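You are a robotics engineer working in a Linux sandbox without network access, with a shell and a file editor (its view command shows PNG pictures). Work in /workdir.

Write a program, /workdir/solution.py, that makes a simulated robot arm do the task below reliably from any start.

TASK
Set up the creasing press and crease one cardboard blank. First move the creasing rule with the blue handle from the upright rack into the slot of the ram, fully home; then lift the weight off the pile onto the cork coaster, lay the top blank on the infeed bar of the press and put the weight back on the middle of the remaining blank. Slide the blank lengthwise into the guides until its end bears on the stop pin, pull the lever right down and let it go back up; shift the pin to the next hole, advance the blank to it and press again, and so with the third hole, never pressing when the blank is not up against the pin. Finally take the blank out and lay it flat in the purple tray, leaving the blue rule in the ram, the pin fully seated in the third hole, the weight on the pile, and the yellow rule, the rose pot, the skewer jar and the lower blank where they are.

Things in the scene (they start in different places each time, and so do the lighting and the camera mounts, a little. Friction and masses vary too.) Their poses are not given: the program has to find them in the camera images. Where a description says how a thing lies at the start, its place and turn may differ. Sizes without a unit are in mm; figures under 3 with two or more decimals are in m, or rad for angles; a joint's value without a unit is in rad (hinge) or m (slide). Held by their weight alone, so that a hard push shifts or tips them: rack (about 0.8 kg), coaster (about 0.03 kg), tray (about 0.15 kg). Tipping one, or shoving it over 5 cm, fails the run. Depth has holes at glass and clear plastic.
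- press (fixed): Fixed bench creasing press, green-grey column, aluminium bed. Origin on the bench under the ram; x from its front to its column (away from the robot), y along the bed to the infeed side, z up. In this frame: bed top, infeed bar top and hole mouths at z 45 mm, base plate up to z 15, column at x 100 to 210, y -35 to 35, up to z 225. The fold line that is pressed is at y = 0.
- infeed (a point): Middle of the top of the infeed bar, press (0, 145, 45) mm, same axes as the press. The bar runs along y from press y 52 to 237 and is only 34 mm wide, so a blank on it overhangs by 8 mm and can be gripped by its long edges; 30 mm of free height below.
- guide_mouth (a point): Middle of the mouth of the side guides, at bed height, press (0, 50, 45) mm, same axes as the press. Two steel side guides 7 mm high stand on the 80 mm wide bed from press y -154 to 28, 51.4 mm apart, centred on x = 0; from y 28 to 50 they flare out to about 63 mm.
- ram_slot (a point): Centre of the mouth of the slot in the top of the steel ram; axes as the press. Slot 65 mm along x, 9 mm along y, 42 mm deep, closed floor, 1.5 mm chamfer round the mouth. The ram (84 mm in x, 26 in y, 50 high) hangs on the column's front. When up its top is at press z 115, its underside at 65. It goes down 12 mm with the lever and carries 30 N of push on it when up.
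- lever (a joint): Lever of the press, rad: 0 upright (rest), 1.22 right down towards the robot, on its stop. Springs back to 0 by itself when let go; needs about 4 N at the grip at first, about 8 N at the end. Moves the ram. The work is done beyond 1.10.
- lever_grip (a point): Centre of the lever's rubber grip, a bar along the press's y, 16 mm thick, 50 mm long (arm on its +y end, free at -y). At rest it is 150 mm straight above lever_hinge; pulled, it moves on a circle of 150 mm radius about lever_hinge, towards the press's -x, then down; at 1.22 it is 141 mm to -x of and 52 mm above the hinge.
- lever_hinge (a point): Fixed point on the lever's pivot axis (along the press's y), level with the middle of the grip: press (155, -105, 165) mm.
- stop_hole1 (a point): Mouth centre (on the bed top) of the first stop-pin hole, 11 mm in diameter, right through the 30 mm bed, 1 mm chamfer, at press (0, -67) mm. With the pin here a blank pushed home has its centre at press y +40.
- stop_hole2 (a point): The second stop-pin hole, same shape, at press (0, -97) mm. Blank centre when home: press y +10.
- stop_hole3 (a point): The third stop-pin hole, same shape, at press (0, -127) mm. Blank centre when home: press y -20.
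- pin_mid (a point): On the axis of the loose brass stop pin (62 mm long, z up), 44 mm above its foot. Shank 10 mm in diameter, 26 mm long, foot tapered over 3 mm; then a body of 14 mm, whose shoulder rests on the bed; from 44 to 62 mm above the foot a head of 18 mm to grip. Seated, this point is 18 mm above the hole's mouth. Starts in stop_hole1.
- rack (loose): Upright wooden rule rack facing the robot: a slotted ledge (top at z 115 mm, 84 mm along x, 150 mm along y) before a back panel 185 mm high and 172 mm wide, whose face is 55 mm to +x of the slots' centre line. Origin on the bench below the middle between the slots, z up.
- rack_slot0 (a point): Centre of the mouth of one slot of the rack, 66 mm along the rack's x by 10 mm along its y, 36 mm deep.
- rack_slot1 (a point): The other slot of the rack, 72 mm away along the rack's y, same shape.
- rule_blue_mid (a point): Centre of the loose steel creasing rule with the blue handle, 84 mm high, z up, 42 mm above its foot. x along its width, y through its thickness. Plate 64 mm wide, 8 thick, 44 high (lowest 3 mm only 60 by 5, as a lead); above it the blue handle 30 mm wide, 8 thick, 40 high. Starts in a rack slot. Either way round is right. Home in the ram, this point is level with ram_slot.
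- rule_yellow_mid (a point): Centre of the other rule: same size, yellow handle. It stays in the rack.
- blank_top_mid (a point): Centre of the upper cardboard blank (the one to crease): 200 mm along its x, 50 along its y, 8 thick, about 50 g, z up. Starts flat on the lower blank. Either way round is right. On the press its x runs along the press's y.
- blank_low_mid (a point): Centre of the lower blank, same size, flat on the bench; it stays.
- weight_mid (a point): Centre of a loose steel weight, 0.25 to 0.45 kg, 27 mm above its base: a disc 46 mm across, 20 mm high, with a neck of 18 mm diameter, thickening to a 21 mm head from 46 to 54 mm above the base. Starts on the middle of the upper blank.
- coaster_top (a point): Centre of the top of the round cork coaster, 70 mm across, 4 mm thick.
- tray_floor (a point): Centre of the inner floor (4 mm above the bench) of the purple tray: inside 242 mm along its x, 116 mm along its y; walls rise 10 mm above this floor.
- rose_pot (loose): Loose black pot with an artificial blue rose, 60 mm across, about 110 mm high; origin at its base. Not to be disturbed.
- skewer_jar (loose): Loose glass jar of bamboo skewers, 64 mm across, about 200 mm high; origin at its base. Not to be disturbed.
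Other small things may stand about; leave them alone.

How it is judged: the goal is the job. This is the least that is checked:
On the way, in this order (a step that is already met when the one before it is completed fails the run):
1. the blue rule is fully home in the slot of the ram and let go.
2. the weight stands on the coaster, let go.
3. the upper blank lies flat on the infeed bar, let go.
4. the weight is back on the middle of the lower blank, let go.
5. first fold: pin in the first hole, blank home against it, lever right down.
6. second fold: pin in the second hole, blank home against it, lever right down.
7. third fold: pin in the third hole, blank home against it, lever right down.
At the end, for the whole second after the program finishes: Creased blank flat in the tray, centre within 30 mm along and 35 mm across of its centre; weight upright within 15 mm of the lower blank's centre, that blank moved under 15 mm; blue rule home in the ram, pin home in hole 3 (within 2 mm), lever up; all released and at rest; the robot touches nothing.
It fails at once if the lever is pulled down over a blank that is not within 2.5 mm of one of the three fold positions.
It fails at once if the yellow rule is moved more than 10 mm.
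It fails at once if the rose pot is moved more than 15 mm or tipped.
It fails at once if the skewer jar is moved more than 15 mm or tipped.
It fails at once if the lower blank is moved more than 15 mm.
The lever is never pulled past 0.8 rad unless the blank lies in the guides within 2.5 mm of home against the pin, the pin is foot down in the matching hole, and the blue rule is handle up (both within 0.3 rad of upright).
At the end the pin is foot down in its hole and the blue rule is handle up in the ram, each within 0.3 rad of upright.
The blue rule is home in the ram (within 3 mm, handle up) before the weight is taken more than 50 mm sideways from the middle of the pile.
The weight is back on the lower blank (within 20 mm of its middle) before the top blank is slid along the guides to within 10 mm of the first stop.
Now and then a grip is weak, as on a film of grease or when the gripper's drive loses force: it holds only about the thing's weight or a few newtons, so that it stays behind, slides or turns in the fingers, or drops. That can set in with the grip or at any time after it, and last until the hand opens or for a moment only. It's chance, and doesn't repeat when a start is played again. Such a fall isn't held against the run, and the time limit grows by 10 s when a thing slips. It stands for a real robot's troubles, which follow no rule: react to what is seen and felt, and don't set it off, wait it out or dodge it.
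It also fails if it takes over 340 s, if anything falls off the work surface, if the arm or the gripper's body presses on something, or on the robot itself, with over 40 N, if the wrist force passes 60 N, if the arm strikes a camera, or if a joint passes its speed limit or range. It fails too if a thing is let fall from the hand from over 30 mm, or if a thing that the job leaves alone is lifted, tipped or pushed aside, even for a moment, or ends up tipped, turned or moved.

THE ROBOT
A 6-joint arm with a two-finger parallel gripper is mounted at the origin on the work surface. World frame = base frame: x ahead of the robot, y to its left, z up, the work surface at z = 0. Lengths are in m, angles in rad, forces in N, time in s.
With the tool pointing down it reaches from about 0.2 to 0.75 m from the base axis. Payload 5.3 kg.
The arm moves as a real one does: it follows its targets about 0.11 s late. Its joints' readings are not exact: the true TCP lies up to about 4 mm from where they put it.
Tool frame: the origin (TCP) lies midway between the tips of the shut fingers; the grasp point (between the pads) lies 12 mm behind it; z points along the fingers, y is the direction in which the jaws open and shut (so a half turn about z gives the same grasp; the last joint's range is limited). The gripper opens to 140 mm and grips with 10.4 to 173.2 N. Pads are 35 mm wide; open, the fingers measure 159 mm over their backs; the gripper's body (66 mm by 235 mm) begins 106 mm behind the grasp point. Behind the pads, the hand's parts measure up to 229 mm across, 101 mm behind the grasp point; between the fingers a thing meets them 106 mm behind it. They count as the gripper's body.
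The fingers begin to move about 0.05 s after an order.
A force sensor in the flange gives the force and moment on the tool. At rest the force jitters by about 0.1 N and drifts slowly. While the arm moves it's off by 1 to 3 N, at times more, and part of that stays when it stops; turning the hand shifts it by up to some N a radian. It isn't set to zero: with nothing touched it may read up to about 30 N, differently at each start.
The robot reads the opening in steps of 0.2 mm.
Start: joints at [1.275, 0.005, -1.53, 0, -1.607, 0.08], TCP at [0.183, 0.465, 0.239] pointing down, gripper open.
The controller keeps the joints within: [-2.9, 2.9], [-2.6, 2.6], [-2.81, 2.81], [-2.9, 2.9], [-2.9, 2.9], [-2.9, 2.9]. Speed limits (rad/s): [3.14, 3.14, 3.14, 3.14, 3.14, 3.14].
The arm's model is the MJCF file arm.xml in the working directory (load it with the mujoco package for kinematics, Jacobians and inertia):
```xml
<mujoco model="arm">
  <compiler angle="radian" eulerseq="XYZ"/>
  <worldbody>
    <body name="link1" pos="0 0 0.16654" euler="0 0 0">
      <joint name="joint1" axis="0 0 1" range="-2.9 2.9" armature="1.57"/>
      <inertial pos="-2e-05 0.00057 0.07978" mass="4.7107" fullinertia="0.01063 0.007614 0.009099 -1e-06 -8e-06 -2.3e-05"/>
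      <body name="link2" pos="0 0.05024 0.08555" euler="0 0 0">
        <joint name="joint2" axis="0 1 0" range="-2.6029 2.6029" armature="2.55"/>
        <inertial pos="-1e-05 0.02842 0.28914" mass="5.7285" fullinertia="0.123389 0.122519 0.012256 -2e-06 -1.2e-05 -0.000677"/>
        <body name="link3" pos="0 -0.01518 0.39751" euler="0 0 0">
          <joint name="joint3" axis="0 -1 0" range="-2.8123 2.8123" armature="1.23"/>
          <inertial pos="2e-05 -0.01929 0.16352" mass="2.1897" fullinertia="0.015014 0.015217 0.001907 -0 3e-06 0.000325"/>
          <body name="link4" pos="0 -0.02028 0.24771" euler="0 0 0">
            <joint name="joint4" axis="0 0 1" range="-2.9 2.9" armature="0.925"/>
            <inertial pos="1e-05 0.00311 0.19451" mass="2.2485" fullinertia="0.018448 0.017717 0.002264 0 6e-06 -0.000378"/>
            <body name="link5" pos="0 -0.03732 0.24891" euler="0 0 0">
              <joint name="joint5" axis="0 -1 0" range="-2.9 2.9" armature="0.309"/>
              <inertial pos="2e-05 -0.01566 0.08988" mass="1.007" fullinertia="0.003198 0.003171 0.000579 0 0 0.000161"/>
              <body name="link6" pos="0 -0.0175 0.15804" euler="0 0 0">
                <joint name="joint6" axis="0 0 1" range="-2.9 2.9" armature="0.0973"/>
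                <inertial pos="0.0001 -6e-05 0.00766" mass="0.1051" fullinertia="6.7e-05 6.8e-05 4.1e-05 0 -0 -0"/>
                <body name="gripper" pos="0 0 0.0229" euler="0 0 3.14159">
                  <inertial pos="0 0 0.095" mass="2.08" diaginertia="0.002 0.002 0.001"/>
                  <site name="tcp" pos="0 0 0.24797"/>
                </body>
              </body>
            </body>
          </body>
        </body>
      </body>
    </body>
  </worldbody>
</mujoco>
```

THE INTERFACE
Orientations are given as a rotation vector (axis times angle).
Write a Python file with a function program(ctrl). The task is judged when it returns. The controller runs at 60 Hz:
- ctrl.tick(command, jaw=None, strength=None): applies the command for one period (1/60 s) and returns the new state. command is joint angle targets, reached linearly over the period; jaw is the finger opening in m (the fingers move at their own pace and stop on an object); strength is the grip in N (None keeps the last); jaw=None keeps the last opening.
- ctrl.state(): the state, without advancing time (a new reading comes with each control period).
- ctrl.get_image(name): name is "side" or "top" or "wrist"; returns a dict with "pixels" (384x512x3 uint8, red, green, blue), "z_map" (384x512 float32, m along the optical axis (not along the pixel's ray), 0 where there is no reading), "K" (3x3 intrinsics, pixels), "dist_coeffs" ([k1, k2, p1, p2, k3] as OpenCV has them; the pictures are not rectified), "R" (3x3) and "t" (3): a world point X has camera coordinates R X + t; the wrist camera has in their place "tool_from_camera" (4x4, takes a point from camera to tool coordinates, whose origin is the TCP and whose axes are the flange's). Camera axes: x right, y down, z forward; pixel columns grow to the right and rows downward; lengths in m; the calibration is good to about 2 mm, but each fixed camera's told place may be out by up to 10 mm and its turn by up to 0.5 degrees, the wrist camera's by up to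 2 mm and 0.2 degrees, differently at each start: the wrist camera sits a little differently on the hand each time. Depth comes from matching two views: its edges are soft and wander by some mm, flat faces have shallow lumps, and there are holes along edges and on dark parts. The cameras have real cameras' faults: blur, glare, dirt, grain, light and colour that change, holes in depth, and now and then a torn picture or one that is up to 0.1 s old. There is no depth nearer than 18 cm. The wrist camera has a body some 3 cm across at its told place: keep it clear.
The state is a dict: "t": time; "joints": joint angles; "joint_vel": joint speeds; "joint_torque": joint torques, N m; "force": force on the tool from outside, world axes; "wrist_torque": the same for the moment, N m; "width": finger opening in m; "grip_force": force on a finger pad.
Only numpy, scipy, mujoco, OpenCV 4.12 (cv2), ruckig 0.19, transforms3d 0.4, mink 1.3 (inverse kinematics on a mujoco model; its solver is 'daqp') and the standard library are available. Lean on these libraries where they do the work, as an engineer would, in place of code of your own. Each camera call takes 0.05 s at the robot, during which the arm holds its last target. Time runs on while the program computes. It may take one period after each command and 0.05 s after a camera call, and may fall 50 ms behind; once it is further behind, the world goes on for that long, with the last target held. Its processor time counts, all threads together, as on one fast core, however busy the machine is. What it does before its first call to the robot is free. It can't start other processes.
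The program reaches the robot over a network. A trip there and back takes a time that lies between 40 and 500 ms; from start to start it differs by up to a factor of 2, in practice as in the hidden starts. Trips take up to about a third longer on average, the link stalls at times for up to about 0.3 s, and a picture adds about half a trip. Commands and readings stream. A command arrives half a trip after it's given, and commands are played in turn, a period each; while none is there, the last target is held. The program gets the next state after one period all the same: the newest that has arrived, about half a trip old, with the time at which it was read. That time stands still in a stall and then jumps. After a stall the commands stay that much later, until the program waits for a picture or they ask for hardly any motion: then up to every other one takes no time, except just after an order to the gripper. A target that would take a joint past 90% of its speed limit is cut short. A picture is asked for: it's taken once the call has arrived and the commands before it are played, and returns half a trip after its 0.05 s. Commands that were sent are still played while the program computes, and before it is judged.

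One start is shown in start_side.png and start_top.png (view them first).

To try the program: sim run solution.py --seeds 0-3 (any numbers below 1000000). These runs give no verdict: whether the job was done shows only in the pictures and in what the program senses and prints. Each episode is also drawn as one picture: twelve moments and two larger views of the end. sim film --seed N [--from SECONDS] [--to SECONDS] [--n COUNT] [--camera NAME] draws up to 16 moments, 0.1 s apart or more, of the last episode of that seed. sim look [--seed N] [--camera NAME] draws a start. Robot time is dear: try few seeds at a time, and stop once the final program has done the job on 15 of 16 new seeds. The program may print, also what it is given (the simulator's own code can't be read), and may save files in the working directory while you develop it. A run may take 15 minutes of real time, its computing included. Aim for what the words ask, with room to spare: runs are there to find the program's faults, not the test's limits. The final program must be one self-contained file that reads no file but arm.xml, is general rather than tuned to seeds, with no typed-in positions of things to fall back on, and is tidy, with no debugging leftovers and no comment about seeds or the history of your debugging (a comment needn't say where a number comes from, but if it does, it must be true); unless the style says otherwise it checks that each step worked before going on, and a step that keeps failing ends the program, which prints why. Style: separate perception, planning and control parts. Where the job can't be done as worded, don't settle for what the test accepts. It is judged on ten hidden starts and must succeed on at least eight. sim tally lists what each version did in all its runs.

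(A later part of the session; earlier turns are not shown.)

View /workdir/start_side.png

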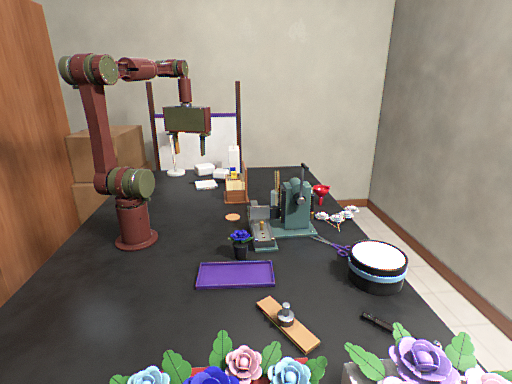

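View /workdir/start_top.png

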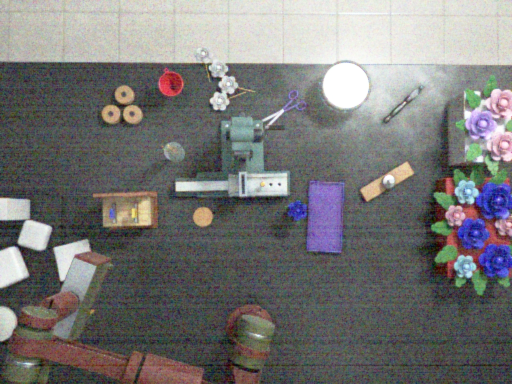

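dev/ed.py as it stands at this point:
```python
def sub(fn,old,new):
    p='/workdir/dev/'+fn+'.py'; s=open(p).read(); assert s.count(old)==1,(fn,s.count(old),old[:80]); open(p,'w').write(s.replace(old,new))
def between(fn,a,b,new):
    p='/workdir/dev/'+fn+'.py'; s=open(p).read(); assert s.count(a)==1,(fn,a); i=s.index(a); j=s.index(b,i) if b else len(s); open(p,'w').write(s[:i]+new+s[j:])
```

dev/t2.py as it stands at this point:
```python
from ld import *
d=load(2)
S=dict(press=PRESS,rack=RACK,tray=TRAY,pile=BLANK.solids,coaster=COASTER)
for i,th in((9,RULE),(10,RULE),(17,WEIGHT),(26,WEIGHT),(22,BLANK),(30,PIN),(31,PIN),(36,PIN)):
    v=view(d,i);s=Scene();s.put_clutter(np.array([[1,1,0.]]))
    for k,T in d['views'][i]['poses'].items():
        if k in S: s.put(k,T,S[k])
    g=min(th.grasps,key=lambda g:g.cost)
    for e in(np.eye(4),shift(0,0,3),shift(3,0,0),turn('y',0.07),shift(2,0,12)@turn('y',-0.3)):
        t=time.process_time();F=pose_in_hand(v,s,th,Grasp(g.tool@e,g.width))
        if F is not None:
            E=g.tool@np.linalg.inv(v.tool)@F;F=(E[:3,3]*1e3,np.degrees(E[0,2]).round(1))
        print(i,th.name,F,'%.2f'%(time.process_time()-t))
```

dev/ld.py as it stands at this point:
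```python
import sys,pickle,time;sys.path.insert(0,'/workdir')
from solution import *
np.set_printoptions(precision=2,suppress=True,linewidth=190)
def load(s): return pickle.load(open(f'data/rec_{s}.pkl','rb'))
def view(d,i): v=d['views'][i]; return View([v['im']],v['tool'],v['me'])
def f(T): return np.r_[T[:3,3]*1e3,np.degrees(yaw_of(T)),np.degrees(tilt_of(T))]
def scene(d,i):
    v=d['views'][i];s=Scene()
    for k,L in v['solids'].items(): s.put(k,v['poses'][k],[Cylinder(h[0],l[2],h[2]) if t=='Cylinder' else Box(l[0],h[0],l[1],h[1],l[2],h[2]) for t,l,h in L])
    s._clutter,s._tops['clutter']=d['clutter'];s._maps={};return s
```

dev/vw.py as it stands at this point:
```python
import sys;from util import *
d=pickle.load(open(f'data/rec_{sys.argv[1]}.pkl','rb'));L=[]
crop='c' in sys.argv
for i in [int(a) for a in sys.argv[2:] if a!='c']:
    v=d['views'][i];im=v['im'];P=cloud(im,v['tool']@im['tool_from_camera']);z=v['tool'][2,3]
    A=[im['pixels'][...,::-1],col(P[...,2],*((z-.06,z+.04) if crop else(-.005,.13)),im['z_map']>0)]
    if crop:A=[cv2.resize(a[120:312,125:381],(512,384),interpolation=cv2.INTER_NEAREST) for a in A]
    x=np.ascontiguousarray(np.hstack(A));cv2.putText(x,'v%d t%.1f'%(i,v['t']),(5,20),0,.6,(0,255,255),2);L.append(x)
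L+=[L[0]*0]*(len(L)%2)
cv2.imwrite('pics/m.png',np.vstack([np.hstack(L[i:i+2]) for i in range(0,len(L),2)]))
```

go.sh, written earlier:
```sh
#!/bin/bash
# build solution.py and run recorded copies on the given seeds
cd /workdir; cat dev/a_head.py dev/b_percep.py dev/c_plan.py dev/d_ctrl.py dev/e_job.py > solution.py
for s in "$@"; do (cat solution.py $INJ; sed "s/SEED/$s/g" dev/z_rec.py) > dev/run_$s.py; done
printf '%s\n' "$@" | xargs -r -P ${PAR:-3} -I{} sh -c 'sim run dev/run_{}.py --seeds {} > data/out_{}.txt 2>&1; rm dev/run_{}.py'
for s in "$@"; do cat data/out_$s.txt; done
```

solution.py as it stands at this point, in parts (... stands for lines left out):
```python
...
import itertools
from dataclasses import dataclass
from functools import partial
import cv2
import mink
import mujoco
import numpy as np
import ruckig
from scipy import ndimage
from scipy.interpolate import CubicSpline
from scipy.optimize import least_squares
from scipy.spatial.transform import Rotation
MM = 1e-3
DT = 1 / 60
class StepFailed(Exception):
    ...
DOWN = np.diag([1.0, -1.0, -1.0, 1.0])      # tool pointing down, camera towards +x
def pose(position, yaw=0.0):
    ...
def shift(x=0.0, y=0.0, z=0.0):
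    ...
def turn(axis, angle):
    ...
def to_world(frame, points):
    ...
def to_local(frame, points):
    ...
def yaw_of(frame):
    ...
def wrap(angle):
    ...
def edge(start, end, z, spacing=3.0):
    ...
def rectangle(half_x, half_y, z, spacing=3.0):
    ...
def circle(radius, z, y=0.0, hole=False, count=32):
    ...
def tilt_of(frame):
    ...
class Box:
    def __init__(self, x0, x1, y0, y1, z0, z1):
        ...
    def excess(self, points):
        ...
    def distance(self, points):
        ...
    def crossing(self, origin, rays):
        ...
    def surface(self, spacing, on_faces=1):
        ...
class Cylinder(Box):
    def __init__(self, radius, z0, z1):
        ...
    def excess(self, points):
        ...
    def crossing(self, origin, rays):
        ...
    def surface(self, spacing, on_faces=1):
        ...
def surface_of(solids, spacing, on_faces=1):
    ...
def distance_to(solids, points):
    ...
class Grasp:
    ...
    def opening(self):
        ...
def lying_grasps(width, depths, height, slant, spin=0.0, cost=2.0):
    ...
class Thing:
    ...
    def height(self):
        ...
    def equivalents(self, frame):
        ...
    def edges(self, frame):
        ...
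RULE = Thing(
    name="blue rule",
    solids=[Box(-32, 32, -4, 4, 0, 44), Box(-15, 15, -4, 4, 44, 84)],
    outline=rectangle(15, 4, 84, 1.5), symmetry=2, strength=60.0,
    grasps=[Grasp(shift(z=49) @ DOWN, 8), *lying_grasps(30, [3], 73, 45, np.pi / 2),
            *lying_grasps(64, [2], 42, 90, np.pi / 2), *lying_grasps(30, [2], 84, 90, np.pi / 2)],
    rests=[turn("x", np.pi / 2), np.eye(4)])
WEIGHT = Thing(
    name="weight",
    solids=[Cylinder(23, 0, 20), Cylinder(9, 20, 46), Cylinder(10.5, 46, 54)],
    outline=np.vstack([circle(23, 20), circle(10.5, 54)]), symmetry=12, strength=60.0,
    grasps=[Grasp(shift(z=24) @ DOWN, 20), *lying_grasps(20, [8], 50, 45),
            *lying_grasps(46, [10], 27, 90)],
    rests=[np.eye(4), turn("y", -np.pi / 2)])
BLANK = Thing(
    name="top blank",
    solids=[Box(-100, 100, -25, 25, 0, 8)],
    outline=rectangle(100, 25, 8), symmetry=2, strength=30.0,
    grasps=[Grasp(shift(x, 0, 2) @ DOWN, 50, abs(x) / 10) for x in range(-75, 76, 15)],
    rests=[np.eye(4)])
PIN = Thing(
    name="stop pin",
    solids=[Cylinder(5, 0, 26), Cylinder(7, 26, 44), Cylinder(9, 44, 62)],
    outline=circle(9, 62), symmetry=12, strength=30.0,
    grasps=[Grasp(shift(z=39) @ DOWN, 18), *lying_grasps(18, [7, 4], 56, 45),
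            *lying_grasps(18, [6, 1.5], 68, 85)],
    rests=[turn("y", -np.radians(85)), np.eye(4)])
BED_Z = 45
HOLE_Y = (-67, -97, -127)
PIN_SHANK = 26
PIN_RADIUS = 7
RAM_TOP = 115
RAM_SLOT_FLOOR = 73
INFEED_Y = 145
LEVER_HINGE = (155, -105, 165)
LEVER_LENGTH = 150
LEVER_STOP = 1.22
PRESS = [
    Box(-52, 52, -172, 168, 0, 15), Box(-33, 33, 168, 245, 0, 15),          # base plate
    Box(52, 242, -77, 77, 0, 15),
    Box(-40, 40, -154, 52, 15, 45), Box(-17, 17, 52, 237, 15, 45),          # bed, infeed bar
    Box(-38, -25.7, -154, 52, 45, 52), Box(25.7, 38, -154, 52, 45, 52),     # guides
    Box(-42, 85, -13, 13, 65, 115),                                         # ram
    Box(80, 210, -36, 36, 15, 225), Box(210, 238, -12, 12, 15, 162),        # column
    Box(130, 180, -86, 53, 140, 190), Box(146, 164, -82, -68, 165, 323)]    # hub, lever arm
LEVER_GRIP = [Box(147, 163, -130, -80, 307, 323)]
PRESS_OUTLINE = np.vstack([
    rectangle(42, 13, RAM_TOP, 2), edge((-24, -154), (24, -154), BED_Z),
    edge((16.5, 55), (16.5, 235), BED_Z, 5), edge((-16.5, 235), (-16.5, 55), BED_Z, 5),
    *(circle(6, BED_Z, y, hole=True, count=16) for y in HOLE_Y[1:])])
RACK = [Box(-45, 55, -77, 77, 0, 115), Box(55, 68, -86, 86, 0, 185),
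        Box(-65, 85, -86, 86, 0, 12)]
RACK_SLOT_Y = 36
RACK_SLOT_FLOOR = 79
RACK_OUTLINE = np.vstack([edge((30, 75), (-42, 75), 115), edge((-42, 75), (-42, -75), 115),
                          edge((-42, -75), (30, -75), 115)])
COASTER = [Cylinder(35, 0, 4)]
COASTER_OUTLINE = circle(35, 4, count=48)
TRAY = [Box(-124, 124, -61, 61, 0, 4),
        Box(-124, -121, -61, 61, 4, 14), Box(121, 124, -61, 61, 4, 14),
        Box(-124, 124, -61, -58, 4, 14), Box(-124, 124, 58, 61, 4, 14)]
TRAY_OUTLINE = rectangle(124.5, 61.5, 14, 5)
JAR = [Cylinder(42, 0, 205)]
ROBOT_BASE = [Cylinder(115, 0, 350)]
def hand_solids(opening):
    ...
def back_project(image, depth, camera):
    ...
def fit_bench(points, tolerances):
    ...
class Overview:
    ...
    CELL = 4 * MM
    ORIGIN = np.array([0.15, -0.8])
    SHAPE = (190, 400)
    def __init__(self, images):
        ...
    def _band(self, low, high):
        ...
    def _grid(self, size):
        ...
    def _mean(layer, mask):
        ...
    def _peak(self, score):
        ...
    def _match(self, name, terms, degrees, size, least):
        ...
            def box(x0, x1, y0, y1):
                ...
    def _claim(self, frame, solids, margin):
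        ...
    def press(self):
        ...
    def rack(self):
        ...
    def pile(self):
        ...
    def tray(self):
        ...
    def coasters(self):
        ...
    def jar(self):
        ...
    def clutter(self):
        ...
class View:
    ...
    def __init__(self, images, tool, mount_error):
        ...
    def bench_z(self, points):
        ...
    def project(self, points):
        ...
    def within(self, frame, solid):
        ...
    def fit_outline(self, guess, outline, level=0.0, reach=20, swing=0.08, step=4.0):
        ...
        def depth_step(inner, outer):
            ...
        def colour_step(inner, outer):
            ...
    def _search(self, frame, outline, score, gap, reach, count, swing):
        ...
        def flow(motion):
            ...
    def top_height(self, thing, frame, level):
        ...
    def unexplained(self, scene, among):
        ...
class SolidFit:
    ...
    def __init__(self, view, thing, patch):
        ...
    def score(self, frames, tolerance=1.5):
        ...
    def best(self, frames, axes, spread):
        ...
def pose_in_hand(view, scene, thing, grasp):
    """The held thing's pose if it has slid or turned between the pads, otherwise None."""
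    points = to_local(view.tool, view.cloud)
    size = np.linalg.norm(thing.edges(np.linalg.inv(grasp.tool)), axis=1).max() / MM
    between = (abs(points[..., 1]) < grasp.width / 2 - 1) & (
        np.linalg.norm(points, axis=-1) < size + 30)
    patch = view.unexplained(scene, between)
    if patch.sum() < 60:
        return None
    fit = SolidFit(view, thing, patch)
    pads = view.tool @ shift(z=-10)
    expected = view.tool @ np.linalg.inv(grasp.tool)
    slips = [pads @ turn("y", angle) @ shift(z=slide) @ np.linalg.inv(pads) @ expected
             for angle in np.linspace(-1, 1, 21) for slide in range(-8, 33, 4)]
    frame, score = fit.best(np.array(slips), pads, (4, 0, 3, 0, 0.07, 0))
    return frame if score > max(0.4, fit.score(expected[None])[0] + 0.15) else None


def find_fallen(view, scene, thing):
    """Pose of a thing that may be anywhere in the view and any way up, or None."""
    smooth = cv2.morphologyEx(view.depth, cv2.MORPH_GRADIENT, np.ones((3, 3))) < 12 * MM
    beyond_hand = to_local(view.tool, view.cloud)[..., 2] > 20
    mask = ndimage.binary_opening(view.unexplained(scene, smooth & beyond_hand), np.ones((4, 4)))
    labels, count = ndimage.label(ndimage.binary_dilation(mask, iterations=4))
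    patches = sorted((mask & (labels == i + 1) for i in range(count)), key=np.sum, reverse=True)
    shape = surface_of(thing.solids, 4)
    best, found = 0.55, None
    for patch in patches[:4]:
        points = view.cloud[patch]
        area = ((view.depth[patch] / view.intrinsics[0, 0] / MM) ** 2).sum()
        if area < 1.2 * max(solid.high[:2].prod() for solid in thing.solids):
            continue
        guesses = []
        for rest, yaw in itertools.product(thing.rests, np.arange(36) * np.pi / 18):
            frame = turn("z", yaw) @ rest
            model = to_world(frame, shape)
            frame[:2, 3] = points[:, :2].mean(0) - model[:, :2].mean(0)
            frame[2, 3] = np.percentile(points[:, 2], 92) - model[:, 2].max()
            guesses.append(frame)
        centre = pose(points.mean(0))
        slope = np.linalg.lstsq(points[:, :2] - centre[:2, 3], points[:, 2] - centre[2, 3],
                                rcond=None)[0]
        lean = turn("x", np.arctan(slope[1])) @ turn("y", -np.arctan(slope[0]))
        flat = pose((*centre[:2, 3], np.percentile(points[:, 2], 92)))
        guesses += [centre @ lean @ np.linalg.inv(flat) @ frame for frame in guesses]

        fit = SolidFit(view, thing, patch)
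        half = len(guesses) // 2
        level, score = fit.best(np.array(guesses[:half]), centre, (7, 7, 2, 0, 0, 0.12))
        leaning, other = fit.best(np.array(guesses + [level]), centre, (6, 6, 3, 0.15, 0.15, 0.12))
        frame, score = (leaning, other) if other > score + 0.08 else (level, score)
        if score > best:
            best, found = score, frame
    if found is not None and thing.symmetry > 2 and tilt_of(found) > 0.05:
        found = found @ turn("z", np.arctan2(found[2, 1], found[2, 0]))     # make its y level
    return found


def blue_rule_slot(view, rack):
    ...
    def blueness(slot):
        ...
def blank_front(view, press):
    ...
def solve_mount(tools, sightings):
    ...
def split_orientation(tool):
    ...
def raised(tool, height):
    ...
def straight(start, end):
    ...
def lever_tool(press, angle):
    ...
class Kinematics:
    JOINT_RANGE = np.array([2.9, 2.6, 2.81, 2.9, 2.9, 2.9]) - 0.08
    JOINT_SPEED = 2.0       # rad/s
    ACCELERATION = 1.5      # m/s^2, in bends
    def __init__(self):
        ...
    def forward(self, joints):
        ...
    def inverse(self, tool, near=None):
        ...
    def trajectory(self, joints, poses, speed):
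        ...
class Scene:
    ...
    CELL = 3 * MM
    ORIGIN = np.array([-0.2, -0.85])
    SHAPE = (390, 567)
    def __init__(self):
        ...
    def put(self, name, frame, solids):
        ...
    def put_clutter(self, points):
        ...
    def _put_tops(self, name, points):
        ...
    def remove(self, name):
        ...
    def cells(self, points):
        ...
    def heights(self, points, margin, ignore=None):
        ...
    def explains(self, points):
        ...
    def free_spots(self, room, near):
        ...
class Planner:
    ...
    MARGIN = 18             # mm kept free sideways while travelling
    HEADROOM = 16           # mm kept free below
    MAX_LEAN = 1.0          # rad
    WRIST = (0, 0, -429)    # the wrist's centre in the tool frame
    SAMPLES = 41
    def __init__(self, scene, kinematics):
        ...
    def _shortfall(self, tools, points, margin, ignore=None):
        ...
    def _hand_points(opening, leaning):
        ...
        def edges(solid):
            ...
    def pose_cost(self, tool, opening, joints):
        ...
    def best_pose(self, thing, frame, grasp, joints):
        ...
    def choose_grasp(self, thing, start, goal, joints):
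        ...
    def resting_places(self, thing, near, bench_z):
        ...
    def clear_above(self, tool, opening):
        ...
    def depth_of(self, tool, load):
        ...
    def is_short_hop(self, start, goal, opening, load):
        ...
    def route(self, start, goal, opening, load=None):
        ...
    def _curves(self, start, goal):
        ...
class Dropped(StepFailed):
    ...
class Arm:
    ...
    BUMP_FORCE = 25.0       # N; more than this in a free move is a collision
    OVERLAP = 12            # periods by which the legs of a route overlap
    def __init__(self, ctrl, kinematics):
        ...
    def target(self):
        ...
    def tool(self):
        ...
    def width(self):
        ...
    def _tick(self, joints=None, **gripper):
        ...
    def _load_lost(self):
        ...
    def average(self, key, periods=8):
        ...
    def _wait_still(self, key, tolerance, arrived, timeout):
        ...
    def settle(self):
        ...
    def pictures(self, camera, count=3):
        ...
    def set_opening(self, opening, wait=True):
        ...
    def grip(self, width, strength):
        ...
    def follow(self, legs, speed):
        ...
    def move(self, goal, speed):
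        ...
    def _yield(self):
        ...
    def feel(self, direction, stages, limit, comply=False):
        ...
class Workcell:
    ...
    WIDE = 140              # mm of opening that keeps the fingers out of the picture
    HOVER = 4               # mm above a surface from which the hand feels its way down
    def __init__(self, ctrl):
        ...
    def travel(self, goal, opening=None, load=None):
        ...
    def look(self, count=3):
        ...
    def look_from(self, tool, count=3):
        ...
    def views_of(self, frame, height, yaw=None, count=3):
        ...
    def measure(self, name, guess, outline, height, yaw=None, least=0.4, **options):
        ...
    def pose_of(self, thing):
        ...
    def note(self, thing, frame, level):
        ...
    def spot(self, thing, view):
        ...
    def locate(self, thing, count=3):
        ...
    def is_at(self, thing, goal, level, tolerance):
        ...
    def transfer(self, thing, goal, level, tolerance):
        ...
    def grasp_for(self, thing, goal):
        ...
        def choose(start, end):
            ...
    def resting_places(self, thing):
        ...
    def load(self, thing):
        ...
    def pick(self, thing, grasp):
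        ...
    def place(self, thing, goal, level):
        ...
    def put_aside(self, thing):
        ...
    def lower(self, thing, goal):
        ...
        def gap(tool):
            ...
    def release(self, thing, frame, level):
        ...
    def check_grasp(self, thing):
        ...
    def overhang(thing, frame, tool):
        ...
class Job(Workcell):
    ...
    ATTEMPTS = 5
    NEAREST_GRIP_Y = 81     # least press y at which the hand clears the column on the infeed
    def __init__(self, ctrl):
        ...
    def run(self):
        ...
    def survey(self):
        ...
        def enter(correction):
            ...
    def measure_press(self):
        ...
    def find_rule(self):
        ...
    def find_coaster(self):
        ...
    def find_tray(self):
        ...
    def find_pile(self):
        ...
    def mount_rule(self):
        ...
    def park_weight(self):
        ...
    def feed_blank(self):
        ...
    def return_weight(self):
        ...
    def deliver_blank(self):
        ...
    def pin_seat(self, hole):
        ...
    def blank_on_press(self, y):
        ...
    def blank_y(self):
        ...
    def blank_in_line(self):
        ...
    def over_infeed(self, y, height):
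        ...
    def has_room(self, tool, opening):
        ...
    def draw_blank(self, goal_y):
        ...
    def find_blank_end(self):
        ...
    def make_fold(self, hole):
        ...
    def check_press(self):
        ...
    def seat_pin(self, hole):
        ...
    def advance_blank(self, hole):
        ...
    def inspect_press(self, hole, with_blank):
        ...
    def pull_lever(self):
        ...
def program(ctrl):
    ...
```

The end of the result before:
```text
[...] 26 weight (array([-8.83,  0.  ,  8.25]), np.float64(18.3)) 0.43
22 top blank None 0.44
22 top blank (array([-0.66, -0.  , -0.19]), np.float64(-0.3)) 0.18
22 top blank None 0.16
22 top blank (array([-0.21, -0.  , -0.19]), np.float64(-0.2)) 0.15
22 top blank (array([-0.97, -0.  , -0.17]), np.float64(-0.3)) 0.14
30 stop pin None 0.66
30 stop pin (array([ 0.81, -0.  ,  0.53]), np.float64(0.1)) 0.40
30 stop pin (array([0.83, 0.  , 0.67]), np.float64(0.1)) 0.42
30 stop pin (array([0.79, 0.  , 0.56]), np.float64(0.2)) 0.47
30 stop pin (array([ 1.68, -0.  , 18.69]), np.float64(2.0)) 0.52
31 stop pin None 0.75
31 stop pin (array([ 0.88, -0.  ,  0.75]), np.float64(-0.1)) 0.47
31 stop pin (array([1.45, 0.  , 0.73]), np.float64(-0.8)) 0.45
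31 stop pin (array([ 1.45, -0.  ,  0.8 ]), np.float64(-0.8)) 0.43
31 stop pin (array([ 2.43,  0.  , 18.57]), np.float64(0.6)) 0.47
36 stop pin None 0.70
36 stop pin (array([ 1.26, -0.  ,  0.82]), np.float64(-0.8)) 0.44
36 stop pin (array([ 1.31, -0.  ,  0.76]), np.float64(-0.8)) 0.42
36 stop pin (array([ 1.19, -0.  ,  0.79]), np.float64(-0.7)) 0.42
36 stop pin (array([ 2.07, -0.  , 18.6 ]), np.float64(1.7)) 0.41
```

```bash
cd /workdir; python - <<'E'
import sys;sys.path.insert(0,'dev')
from ed import *
between('b_percep','''    pads = view.tool @ shift(z=-10)''','''

def find_fallen''','''    expected = view.tool @ np.linalg.inv(grasp.tool)
    if fit.score(expected[None], 2.2)[0] > 0.75:
        return None
    pads = view.tool @ shift(z=-10)
    slips = [pads @ turn("y", angle) @ shift(z=slide) @ np.linalg.inv(pads) @ expected
             for angle in np.linspace(-1, 1, 21) for slide in range(-20, 33, 4)]
    frame, score = fit.best(np.array(slips), pads, (4, 0, 3, 0, 0.07, 0))
    moved = np.linalg.norm(thing.edges(frame) - thing.edges(expected), axis=1).max()
    better = score > max(0.4, fit.score(expected[None])[0] + 0.15)
    return frame if better and moved > 3 * MM else None
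''')
E
dev/go.sh; python dev/t2.py | head -30
cat > dev/t3.py <<'E'
from ld import *
d=load(2)
S=dict(press=PRESS,rack=RACK,tray=TRAY,pile=BLANK.solids,coaster=COASTER,jar=JAR);S.update({t.name:t.solids for t in(RULE,WEIGHT,BLANK,PIN)});S['yellow rule']=RULE.solids
o=Overview(d['top']);p=o.press();o.rack();o.pile();o.tray();print('jar',f(o.jar()))
for i,th in((11,RULE),(18,WEIGHT),(27,WEIGHT),(43,BLANK),(23,BLANK),(32,PIN),(18,PIN),(27,RULE),(11,WEIGHT)):
    v=view(d,i);s=Scene();P=d['views'][i]['poses'];s.put_clutter(o.clutter()+(P['press']-p)[:3,3])
    for k,T in P.items():
        if k in S and k!=th.name: s.put(k,T,S[k])
    t=time.process_time();F=find_fallen(v,s,th)
    print(i,th.name,F is not None and f(F),th.name in P and f(P[th.name]),'%.2f'%(time.process_time()-t))
E
python dev/t3.py; time PAR=4 dev/go.sh 11 9 8 0
```

```text
9 blue rule None 0.09
9 blue rule (array([-2.25, -0.  ,  0.29]), np.float64(0.9)) 0.45
9 blue rule None 0.02
9 blue rule (array([-2.23, -0.  ,  0.26]), np.float64(0.8)) 0.26
9 blue rule (array([-1.6 , -0.  ,  6.64]), np.float64(-0.2)) 0.26
10 blue rule None 0.06
10 blue rule (array([-1.35, -0.  , -0.2 ]), np.float64(-0.0)) 0.47
10 blue rule None 0.02
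10 blue rule (array([-1.34, -0.  , -0.11]), np.float64(0.1)) 0.24
10 blue rule (array([-1.42, -0.  ,  0.05]), np.float64(0.2)) 0.26
17 weight None 0.05
17 weight None 0.62
17 weight (array([ 0.68, -0.  ,  0.5 ]), np.float64(-0.8)) 0.45
17 weight None 0.02
17 weight (array([-9.88, -0.  , 10.18]), np.float64(21.9)) 0.49
26 weight None 0.09
26 weight None 0.66
26 weight None 0.48
26 weight None 0.03
26 weight (array([-8.83,  0.  ,  8.25]), np.float64(18.3)) 0.48
22 top blank None 0.11
22 top blank (array([-0.66, -0.  , -0.19]), np.float64(-0.3)) 0.35
22 top blank None 0.03
22 top blank (array([-0.21, -0.  , -0.19]), np.float64(-0.2)) 0.16
22 top blank (array([-0.97, -0.  , -0.17]), np.float64(-0.3)) 0.17
30 stop pin None 0.07
30 stop pin None 0.05
30 stop pin (array([0.83, 0.  , 0.67]), np.float64(0.1)) 0.57
30 stop pin None 0.02
30 stop pin (array([ 1.64,  0.  , 18.67]), np.float64(2.1)) 0.49
jar [634.91 358.27   0.     0.     0.  ]
11 blue rule [505.2   56.93  73.61  -1.46   0.  ] [505.19  56.33  73.8   -4.16   0.  ] 2.04
18 weight [ 391.67  176.83    5.13 -110.87    0.  ] [392.02 175.98   4.57   0.     0.  ] 1.43
27 weight [ 448.61 -510.97    9.73  146.89    0.  ] [ 448.87 -511.1     9.15   -9.13    0.  ] 1.47
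43 top blank [ 402.58 -363.41    4.98    2.84    0.  ] [ 387.43 -363.2     4.82    2.5     0.  ] 0.65
23 top blank [514.43 201.23  45.94 -93.62   0.  ] [515.71 200.95  45.8   85.84   0.  ] 0.62
32 stop pin [ 499.64  -41.25   19.55 -145.54    0.  ] [498.14 -40.41  19.8   -4.16   0.  ] 1.44
18 stop pin False False 0.32
27 blue rule False [505.7   56.74  73.8   -4.16   0.  ] 0.19
11 weight False False 1.50
seed 11: ran (30.82 s, 1.97 s of it while the program computed)
  peaks (forces smoothed over 0.04 s; joint_speed as a share of its limit): {'wrist_N': 14.43, 'joint_speed': 0.64}
  printed:
    Traceback (most recent call last):
      File "/workdir/dev/run_11.py", line 1774, in program
        try: _program(c)
             ~~~~~~~~^^^
      File "/workdir/dev/run_11.py", line 1728, in program
        Job(ctrl).run()
        ~~~~~~~~~~~~~^^
      File "/workdir/dev/run_11.py", line 1455, in run
        step()
        ~~~~^^
      File "/workdir/dev/run_11.py", line 1555, in mount_rule
        self.transfer(RULE, self.press @ shift(z=RAM_SLOT_FLOOR), RAM_SLOT_FLOOR, 4)
        ~~~~~~~~~~~~~^^^^^^^^^^^^^^^^^^^^^^^^^^^^^^^^^^^^^^^^^^^^^^^^^^^^^^^^^^^^^^^
      File "/workdir/dev/run_11.py", line 1758, in g
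        try: r=f(*a,**k); return r
               ~^^^^^^^^
      File "/workdir/dev/run_11.py", line 1285, in transfer
        self.pick(thing, self.grasp_for(thing, goal))
        ~~~~~~~~~^^^^^^^^^^^^^^^^^^^^^^^^^^^^^^^^^^^^
      File "/workdir/dev/run_11.py", line 1758, in g
        try: r=f(*a,**k); return r
               ~^^^^^^^^
      File "/workdir/dev/run_11.py", line 1347, in pick
        if depth > 15 and self.check_grasp(thing) > 8:
                          ~~~~~~~~~~~~~~~~^^^^^^^
      File "/workdir/dev/run_11.py", line 1758, in g
        try: r=f(*a,**k); return r
               ~^^^^^^^^
      File "/workdir/dev/run_11.py", line 1410, in check_grasp
        self.arm.check_load()
        ^^^^^^^^^^^^^^^^^^^
    AttributeError: 'Arm' object has no attribute 'check_load'
seed 11 drawn, picture: /workdir/pics/film_17_11.png
1 run
seed 9: ran (31.94 s, 1.99 s of it while the program computed)
  peaks (forces smoothed over 0.04 s; joint_speed as a share of its limit): {'wrist_N': 18.52, 'joint_speed': 0.63}
  printed:
    Traceback (most recent call last):
      File "/workdir/dev/run_9.py", line 1774, in program
        try: _program(c)
             ~~~~~~~~^^^
      File "/workdir/dev/run_9.py", line 1728, in program
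        Job(ctrl).run()
        ~~~~~~~~~~~~~^^
      File "/workdir/dev/run_9.py", line 1455, in run
        step()
        ~~~~^^
      File "/workdir/dev/run_9.py", line 1555, in mount_rule
        self.transfer(RULE, self.press @ shift(z=RAM_SLOT_FLOOR), RAM_SLOT_FLOOR, 4)
        ~~~~~~~~~~~~~^^^^^^^^^^^^^^^^^^^^^^^^^^^^^^^^^^^^^^^^^^^^^^^^^^^^^^^^^^^^^^^
      File "/workdir/dev/run_9.py", line 1758, in g
        try: r=f(*a,**k); return r
               ~^^^^^^^^
      File "/workdir/dev/run_9.py", line 1285, in transfer
        self.pick(thing, self.grasp_for(thing, goal))
        ~~~~~~~~~^^^^^^^^^^^^^^^^^^^^^^^^^^^^^^^^^^^^
      File "/workdir/dev/run_9.py", line 1758, in g
        try: r=f(*a,**k); return r
               ~^^^^^^^^
      File "/workdir/dev/run_9.py", line 1347, in pick
        if depth > 15 and self.check_grasp(thing) > 8:
                          ~~~~~~~~~~~~~~~~^^^^^^^
      File "/workdir/dev/run_9.py", line 1758, in g
        try: r=f(*a,**k); return r
               ~^^^^^^^^
      File "/workdir/dev/run_9.py", line 1410, in check_grasp
        self.arm.check_load()
        ^^^^^^^^^^^^^^^^^^^
    AttributeError: 'Arm' object has no attribute 'check_load'
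seed 9 drawn, picture: /workdir/pics/film_19_9.png
1 run
seed 8: ran (32.79 s, 2.08 s of it while the program computed)
  peaks (forces smoothed over 0.04 s; joint_speed as a share of its limit): {'wrist_N': 23.78, 'joint_speed': 0.63}
  printed:
    Traceback (most recent call last):
      File "/workdir/dev/run_8.py", line 1774, in program
        try: _program(c)
             ~~~~~~~~^^^
      File "/workdir/dev/run_8.py", line 1728, in program
        Job(ctrl).run()
        ~~~~~~~~~~~~~^^
      File "/workdir/dev/run_8.py", line 1455, in run
        step()
        ~~~~^^
      File "/workdir/dev/run_8.py", line 1555, in mount_rule
        self.transfer(RULE, self.press @ shift(z=RAM_SLOT_FLOOR), RAM_SLOT_FLOOR, 4)
        ~~~~~~~~~~~~~^^^^^^^^^^^^^^^^^^^^^^^^^^^^^^^^^^^^^^^^^^^^^^^^^^^^^^^^^^^^^^^
      File "/workdir/dev/run_8.py", line 1758, in g
        try: r=f(*a,**k); return r
               ~^^^^^^^^
      File "/workdir/dev/run_8.py", line 1285, in transfer
        self.pick(thing, self.grasp_for(thing, goal))
        ~~~~~~~~~^^^^^^^^^^^^^^^^^^^^^^^^^^^^^^^^^^^^
      File "/workdir/dev/run_8.py", line 1758, in g
        try: r=f(*a,**k); return r
               ~^^^^^^^^
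      File "/workdir/dev/run_8.py", line 1347, in pick
        if depth > 15 and self.check_grasp(thing) > 8:
                          ~~~~~~~~~~~~~~~~^^^^^^^
      File "/workdir/dev/run_8.py", line 1758, in g
        try: r=f(*a,**k); return r
               ~^^^^^^^^
      File "/workdir/dev/run_8.py", line 1410, in check_grasp
        self.arm.check_load()
        ^^^^^^^^^^^^^^^^^^^
    AttributeError: 'Arm' object has no attribute 'check_load'
seed 8 drawn, picture: /workdir/pics/film_18_8.png
1 run
seed 0: ran (30.52 s, 1.95 s of it while the program computed)
  peaks (forces smoothed over 0.04 s; joint_speed as a share of its limit): {'wrist_N': 12.65, 'joint_speed': 0.63}
  printed:
    26 s: could not find the blue rule: the blue rule cannot be told from the yellow one
    27 s: could not find the blue rule: the blue rule cannot be told from the yellow one
    27 s: could not find the blue rule: the blue rule cannot be told from the yellow one
    28 s: could not find the blue rule: the blue rule cannot be told from the yellow one
    29 s: could not find the blue rule: the blue rule cannot be told from the yellow one
    Stopped: failed 5 times to find the blue rule.
seed 0 drawn, picture: /workdir/pics/film_16_0.png
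1 run

real	1m6.538s
user	0m0.236s
sys	0m0.049s
```

```bash
cd /workdir; for s in 0 8 9 11; do cut -c1-210 data/ev_$s.txt | sed 's/solve_mount.*/solve/' | head -14; grep -o 'solve_mount.*' data/ev_$s.txt | sed 's/.*->//'; done; python dev/vw.py 0 0 1 4 5
```

View /workdir/pics/m.png

```text
   7.6-   7.6 v0 cpu0.10 fit_outline([506.0 -104.0 0.0 y-6.0 t0.0] .) -> ([503.6 -110.9 1.5 y-5.0 t0.0] 0.91)
   0.0-   7.6 v0 cpu3.90 survey() -> None
  10.5-  10.5 v1 cpu0.02 fit_outline([503.6 -110.9 1.5 y-5.0 t0.0] .) -> ([506.0 -109.3 1.6 y-4.6 t0.0] 0.69)
  12.7-  12.7 v2 cpu0.03 fit_outline([503.6 -110.9 1.5 y-5.0 t0.0] .) -> ([504.6 -110.8 1.5 y-4.8 t0.0] 0.78)
  14.8-  14.8 v3 cpu0.03 fit_outline([503.6 -110.9 1.5 y-5.0 t0.0] .) -> ([502.6 -111.1 1.7 y-4.8 t0.0] 0.61)
  16.9-  16.9 v4 cpu0.02 fit_outline([503.6 -110.9 1.5 y-5.0 t0.0] .) -> ([502.3 -108.5 1.6 y-4.7 t0.0] 0.58)
  16.9-  16.9 v4 cpu0.00 solve
  19.2-  21.0 v4 cpu0.14 feel((0 0 -1) ((10 5)) 3.50) -> 5.81
   7.6-  21.6 v4 cpu1.10 measure_press() -> None
  25.7-  25.7 v5 cpu0.02 fit_outline([539.6 449.1 0.0 y8.0 t0.0] .) -> ([534.9 451.9 1.1 y9.7 t0.0] 0.98)
  21.6-  25.7 v5 cpu0.31 find_rule() -> EXC
  26.6-  26.6 v6 cpu0.02 fit_outline([539.6 449.1 0.0 y8.0 t0.0] .) -> ([535.0 451.9 1.1 y9.8 t0.0] 1.00)
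  25.7-  26.6 v6 cpu0.16 find_rule() -> EXC
  27.5-  27.5 v7 cpu0.02 fit_outline([539.6 449.1 0.0 y8.0 t0.0] .) -> ([535.0 451.8 1.1 y9.9 t0.0] 0.94)
 ([ 0.17 -1.9 ] [504.0 -109.3 1.6 y-4.7 t0.0])
   7.4-   7.4 v0 cpu0.14 fit_outline([430.0 -68.0 0.0 y3.0 t0.0] .) -> ([428.0 -68.8 1.5 y2.2 t0.0] 0.92)
   0.0-   7.4 v0 cpu3.82 survey() -> None
  10.4-  10.4 v1 cpu0.02 fit_outline([428.0 -68.8 1.5 y2.2 t0.0] .) -> ([428.4 -67.0 1.6 y2.2 t0.0] 0.74)
  12.9-  12.9 v2 cpu0.02 fit_outline([428.0 -68.8 1.5 y2.2 t0.0] .) -> ([428.5 -68.3 1.5 y2.1 t0.0] 0.76)
  15.1-  15.1 v3 cpu0.03 fit_outline([428.0 -68.8 1.5 y2.2 t0.0] .) -> ([426.9 -69.5 1.5 y2.0 t0.0] 0.61)
  17.3-  17.3 v4 cpu0.03 fit_outline([428.0 -68.8 1.5 y2.2 t0.0] .) -> ([425.8 -67.7 1.4 y2.1 t0.0] 0.58)
  17.3-  17.3 v4 cpu0.00 solve
  19.6-  21.7 v4 cpu0.14 feel((0 0 -1) ((10 5)) 3.50) -> 5.94
   7.4-  22.3 v4 cpu1.09 measure_press() -> None
  26.6-  26.6 v5 cpu0.02 fit_outline([464.0 487.2 0.0 y20.0 t0.0] .) -> ([466.1 488.7 1.1 y21.3 t0.0] 0.98)
  26.6-  26.6 v5 cpu0.00 fit_outline([479.2 455.2 80.1 y21.3 t0.0] . 79 14 0) -> ([479.6 455.5 80.2 y21.3 t0.0] 0.80)
  26.6-  26.6 v5 cpu0.01 top_height(blue rule [479.6 455.5 80.2 y21.3 t0.0] 79) -> 163.02
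  22.3-  26.6 v5 cpu0.30 find_rule() -> None
  26.6-  26.6 v5 cpu0.02 choose_grasp(blue rule [479.6 455.5 80.2 y21.3 t0.0] [427.2 -67.7 73.6 y2.1 t0.0] .) -> .
 ([-0.53 -1.44] [427.2 -67.7 1.5 y2.1 t0.0])
   7.5-   7.5 v0 cpu0.09 fit_outline([522.0 -4.0 0.0 y3.0 t0.0] .) -> ([510.7 -14.8 2.4 y2.1 t0.0] 0.97)
   0.0-   7.5 v0 cpu3.76 survey() -> None
  10.4-  10.4 v1 cpu0.02 fit_outline([510.7 -14.8 2.4 y2.1 t0.0] .) -> ([511.0 -10.3 2.4 y2.2 t0.0] 0.77)
  12.7-  12.7 v2 cpu0.03 fit_outline([510.7 -14.8 2.4 y2.1 t0.0] .) -> ([511.8 -13.4 2.4 y2.2 t0.0] 0.76)
  15.0-  15.0 v3 cpu0.03 fit_outline([510.7 -14.8 2.4 y2.1 t0.0] .) -> ([508.7 -15.9 2.4 y2.2 t0.0] 0.62)
  17.3-  17.3 v4 cpu0.02 fit_outline([510.7 -14.8 2.4 y2.1 t0.0] .) -> ([505.8 -13.3 2.3 y2.2 t0.0] 0.61)
  17.3-  17.3 v4 cpu0.00 solve
  19.5-  21.6 v4 cpu0.15 feel((0 0 -1) ((10 5)) 3.50) -> 6.58
   7.5-  22.3 v4 cpu1.01 measure_press() -> None
  25.9-  25.9 v5 cpu0.02 fit_outline([498.7 361.2 0.0 y4.0 t0.0] .) -> ([497.9 367.1 1.0 y5.3 t0.0] 0.98)
  25.9-  25.9 v5 cpu0.01 fit_outline([494.6 402.9 80.0 y5.3 t0.0] . 79 14 0) -> ([494.6 402.3 80.0 y5.3 t0.0] 0.90)
  25.9-  25.9 v5 cpu0.02 top_height(blue rule [494.6 402.3 80.0 y5.3 t0.0] 79) -> 162.76
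  22.3-  25.9 v5 cpu0.32 find_rule() -> None
  25.9-  25.9 v5 cpu0.02 choose_grasp(blue rule [494.6 402.3 80.0 y5.3 t0.0] [508.8 -12.3 73.8 y2.2 t0.0] .) -> .
 ([-1.65 -2.8 ] [508.8 -12.3 2.4 y2.2 t0.0])
   7.3-   7.3 v0 cpu0.14 fit_outline([406.0 -124.0 0.0 y-3.0 t0.0] .) -> ([415.2 -126.2 -0.9 y-4.8 t0.0] 0.91)
   0.0-   7.3 v0 cpu3.89 survey() -> None
  10.1-  10.1 v1 cpu0.03 fit_outline([415.2 -126.2 -0.9 y-4.8 t0.0] .) -> ([419.0 -123.8 -0.6 y-4.8 t0.0] 0.69)
  12.2-  12.2 v2 cpu0.03 fit_outline([415.2 -126.2 -0.9 y-4.8 t0.0] .) -> ([416.9 -125.8 -0.7 y-4.8 t0.0] 0.77)
  14.4-  14.4 v3 cpu0.02 fit_outline([415.2 -126.2 -0.9 y-4.8 t0.0] .) -> ([413.6 -124.6 -0.9 y-4.8 t0.0] 0.54)
  16.5-  16.5 v4 cpu0.03 fit_outline([415.2 -126.2 -0.9 y-4.8 t0.0] .) -> ([413.6 -121.4 -0.9 y-4.7 t0.0] 0.56)
  16.5-  16.5 v4 cpu0.00 solve
  18.9-  20.4 v4 cpu0.10 feel((0 0 -1) ((10 5)) 3.50) -> 3.62
   7.3-  21.0 v4 cpu1.05 measure_press() -> None
  24.9-  24.9 v5 cpu0.02 fit_outline([571.2 377.8 0.0 y0.0 t0.0] .) -> ([576.2 378.7 1.0 y-0.4 t0.0] 1.00)
  24.9-  24.9 v5 cpu0.00 fit_outline([576.4 414.7 80.0 y-0.4 t0.0] . 79 14 0) -> ([576.5 415.1 80.0 y-0.4 t0.0] 0.90)
  24.9-  24.9 v5 cpu0.01 top_height(blue rule [576.5 415.1 80.0 y-0.4 t0.0] 79) -> 163.64
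  21.0-  24.9 v5 cpu0.27 find_rule() -> None
  24.9-  24.9 v5 cpu0.02 choose_grasp(blue rule [576.5 415.1 80.0 y-0.4 t0.0] [416.1 -123.0 73.6 y-4.8 t0.0] .) -> .
 ([ 0.9  -2.83] [416.1 -123.0 -0.8 y-4.8 t0.0])
```

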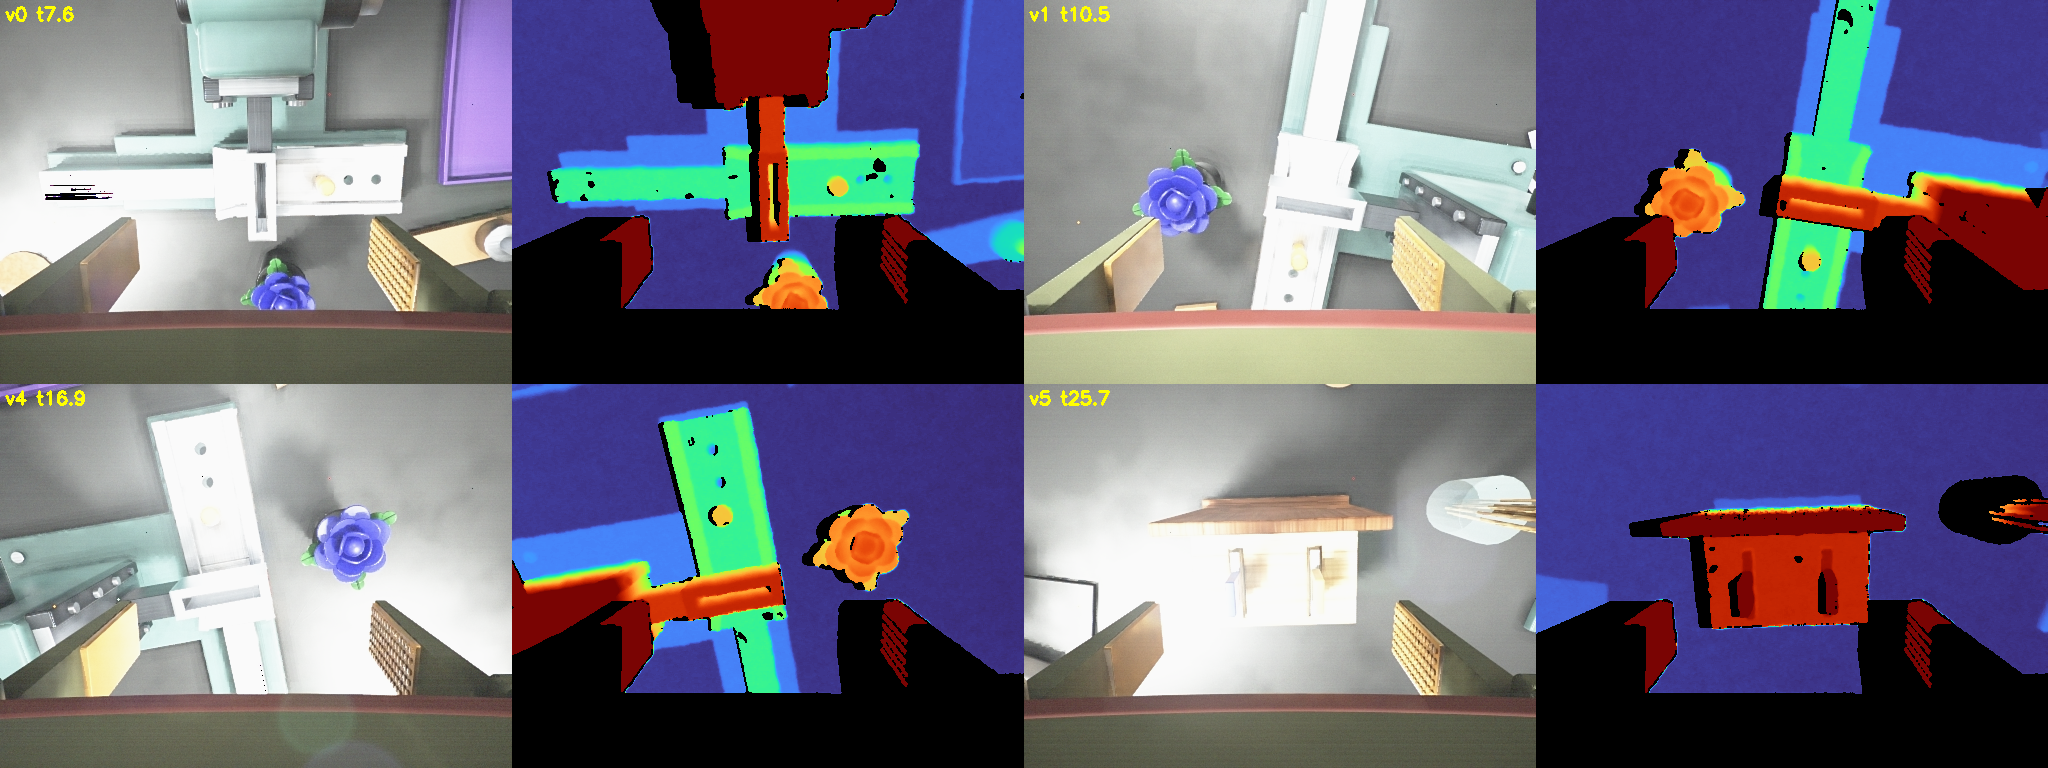

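```bash
cd /workdir; cat > dev/t4.py <<'E'
from ld import *
for s,i in((0,5),(2,7),(8,5),(9,5),(11,5)):
    d=load(s);v=view(d,i);R,_=v.fit_outline(d['views'][i]['poses']['rack'],RACK_OUTLINE)
    for y in(-36,36):
        _,c=v.within(R@shift(0,y),Box(-19,19,-8,8,128,170));b=c[:,2]-c[:,:2].mean(1);print(s,y,len(c),np.percentile(b,[10,50,90]))
for s,i in((2,8),(2,9),(2,10),(8,6),(9,6),(11,6)):
    d=load(s);v=view(d,i);p=to_local(v.tool,v.cloud[v.valid]);q=p[(p[:,0]>21)&(p[:,0]<29)&(abs(p[:,1])<10)&(abs(p[:,2]-5)<3)]
    ys=np.arange(-8,8.01,.25);g=np.array([cv2.remap(v.rgb,v.project(to_world(v.tool,np.c_[ys*0+x,ys,ys*0-35]))[None],None,cv2.INTER_LINEAR)[0] for x in range(-5,12)]).mean(0);b=g[:,2]-g[:,0];m=ys[b>(b.max()+b.min())/2]
    xs=np.arange(-25,25,.25);g=cv2.remap(v.rgb,v.project(to_world(v.tool,np.c_[xs,xs*0+m.mean(),xs*0-35]))[None],None,cv2.INTER_LINEAR)[0];e=np.linalg.norm(g[4:]-g[:-4],axis=1);x=xs[2:-2]
    print(s,d['views'][i]['me'],'shoulder',q.mean(0),np.median(q[:,2]),'handle y',m.min(),m.max(),'x',x[x<0][e[x<0].argmax()],x[(x>0)&(x<19)][e[(x>0)&(x<19)].argmax()])
E
python dev/t4.py
```

```text
0 -36 493 [-38.5 -10.   -3. ]
0 36 617 [-4.5  2.   9.5]
2 -36 473 [-111.   -95.5  -58.1]
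2 36 596 [-19.  55. 113.]
8 -36 501 [ 13.5  83.  117.5]
8 36 588 [-81.5  -72.5  -52.85]
9 -36 483 [-97.5 -85.  -33.6]
9 36 630 [-0.5 27.5 67.5]
11 -36 509 [-84. -70. -42.]
11 36 594 [ 19.65  81.25 128.5 ]
2 [ 0.32 -2.45  0.6 ] shoulder [24.99 -0.52  5.14] 5.149598784254506 handle y -5.75 1.75 x -15.75 14.0
2 [ 0.32 -2.45  0.6 ] shoulder [24.86 -0.52  5.3 ] 5.303715556209596 handle y -5.75 1.75 x -15.75 14.5
2 [ 0.32 -2.45  0.6 ] shoulder [24.93 -0.61  5.21] 5.242276224342929 handle y -5.75 1.75 x -15.75 13.5
8 [-0.53 -1.44  0.94] shoulder [24.99 -0.15  4.85] 4.8690199400722936 handle y -5.75 2.25 x -23.0 14.5
9 [-1.65 -2.8   1.58] shoulder [25.15 -0.3   5.13] 5.1351986277860915 handle y -5.5 2.0 x -23.25 14.25
11 [ 0.9  -2.83 -1.38] shoulder [25.03 -0.36  4.31] 4.329629484725647 handle y -5.75 2.5 x -24.0 14.25
```

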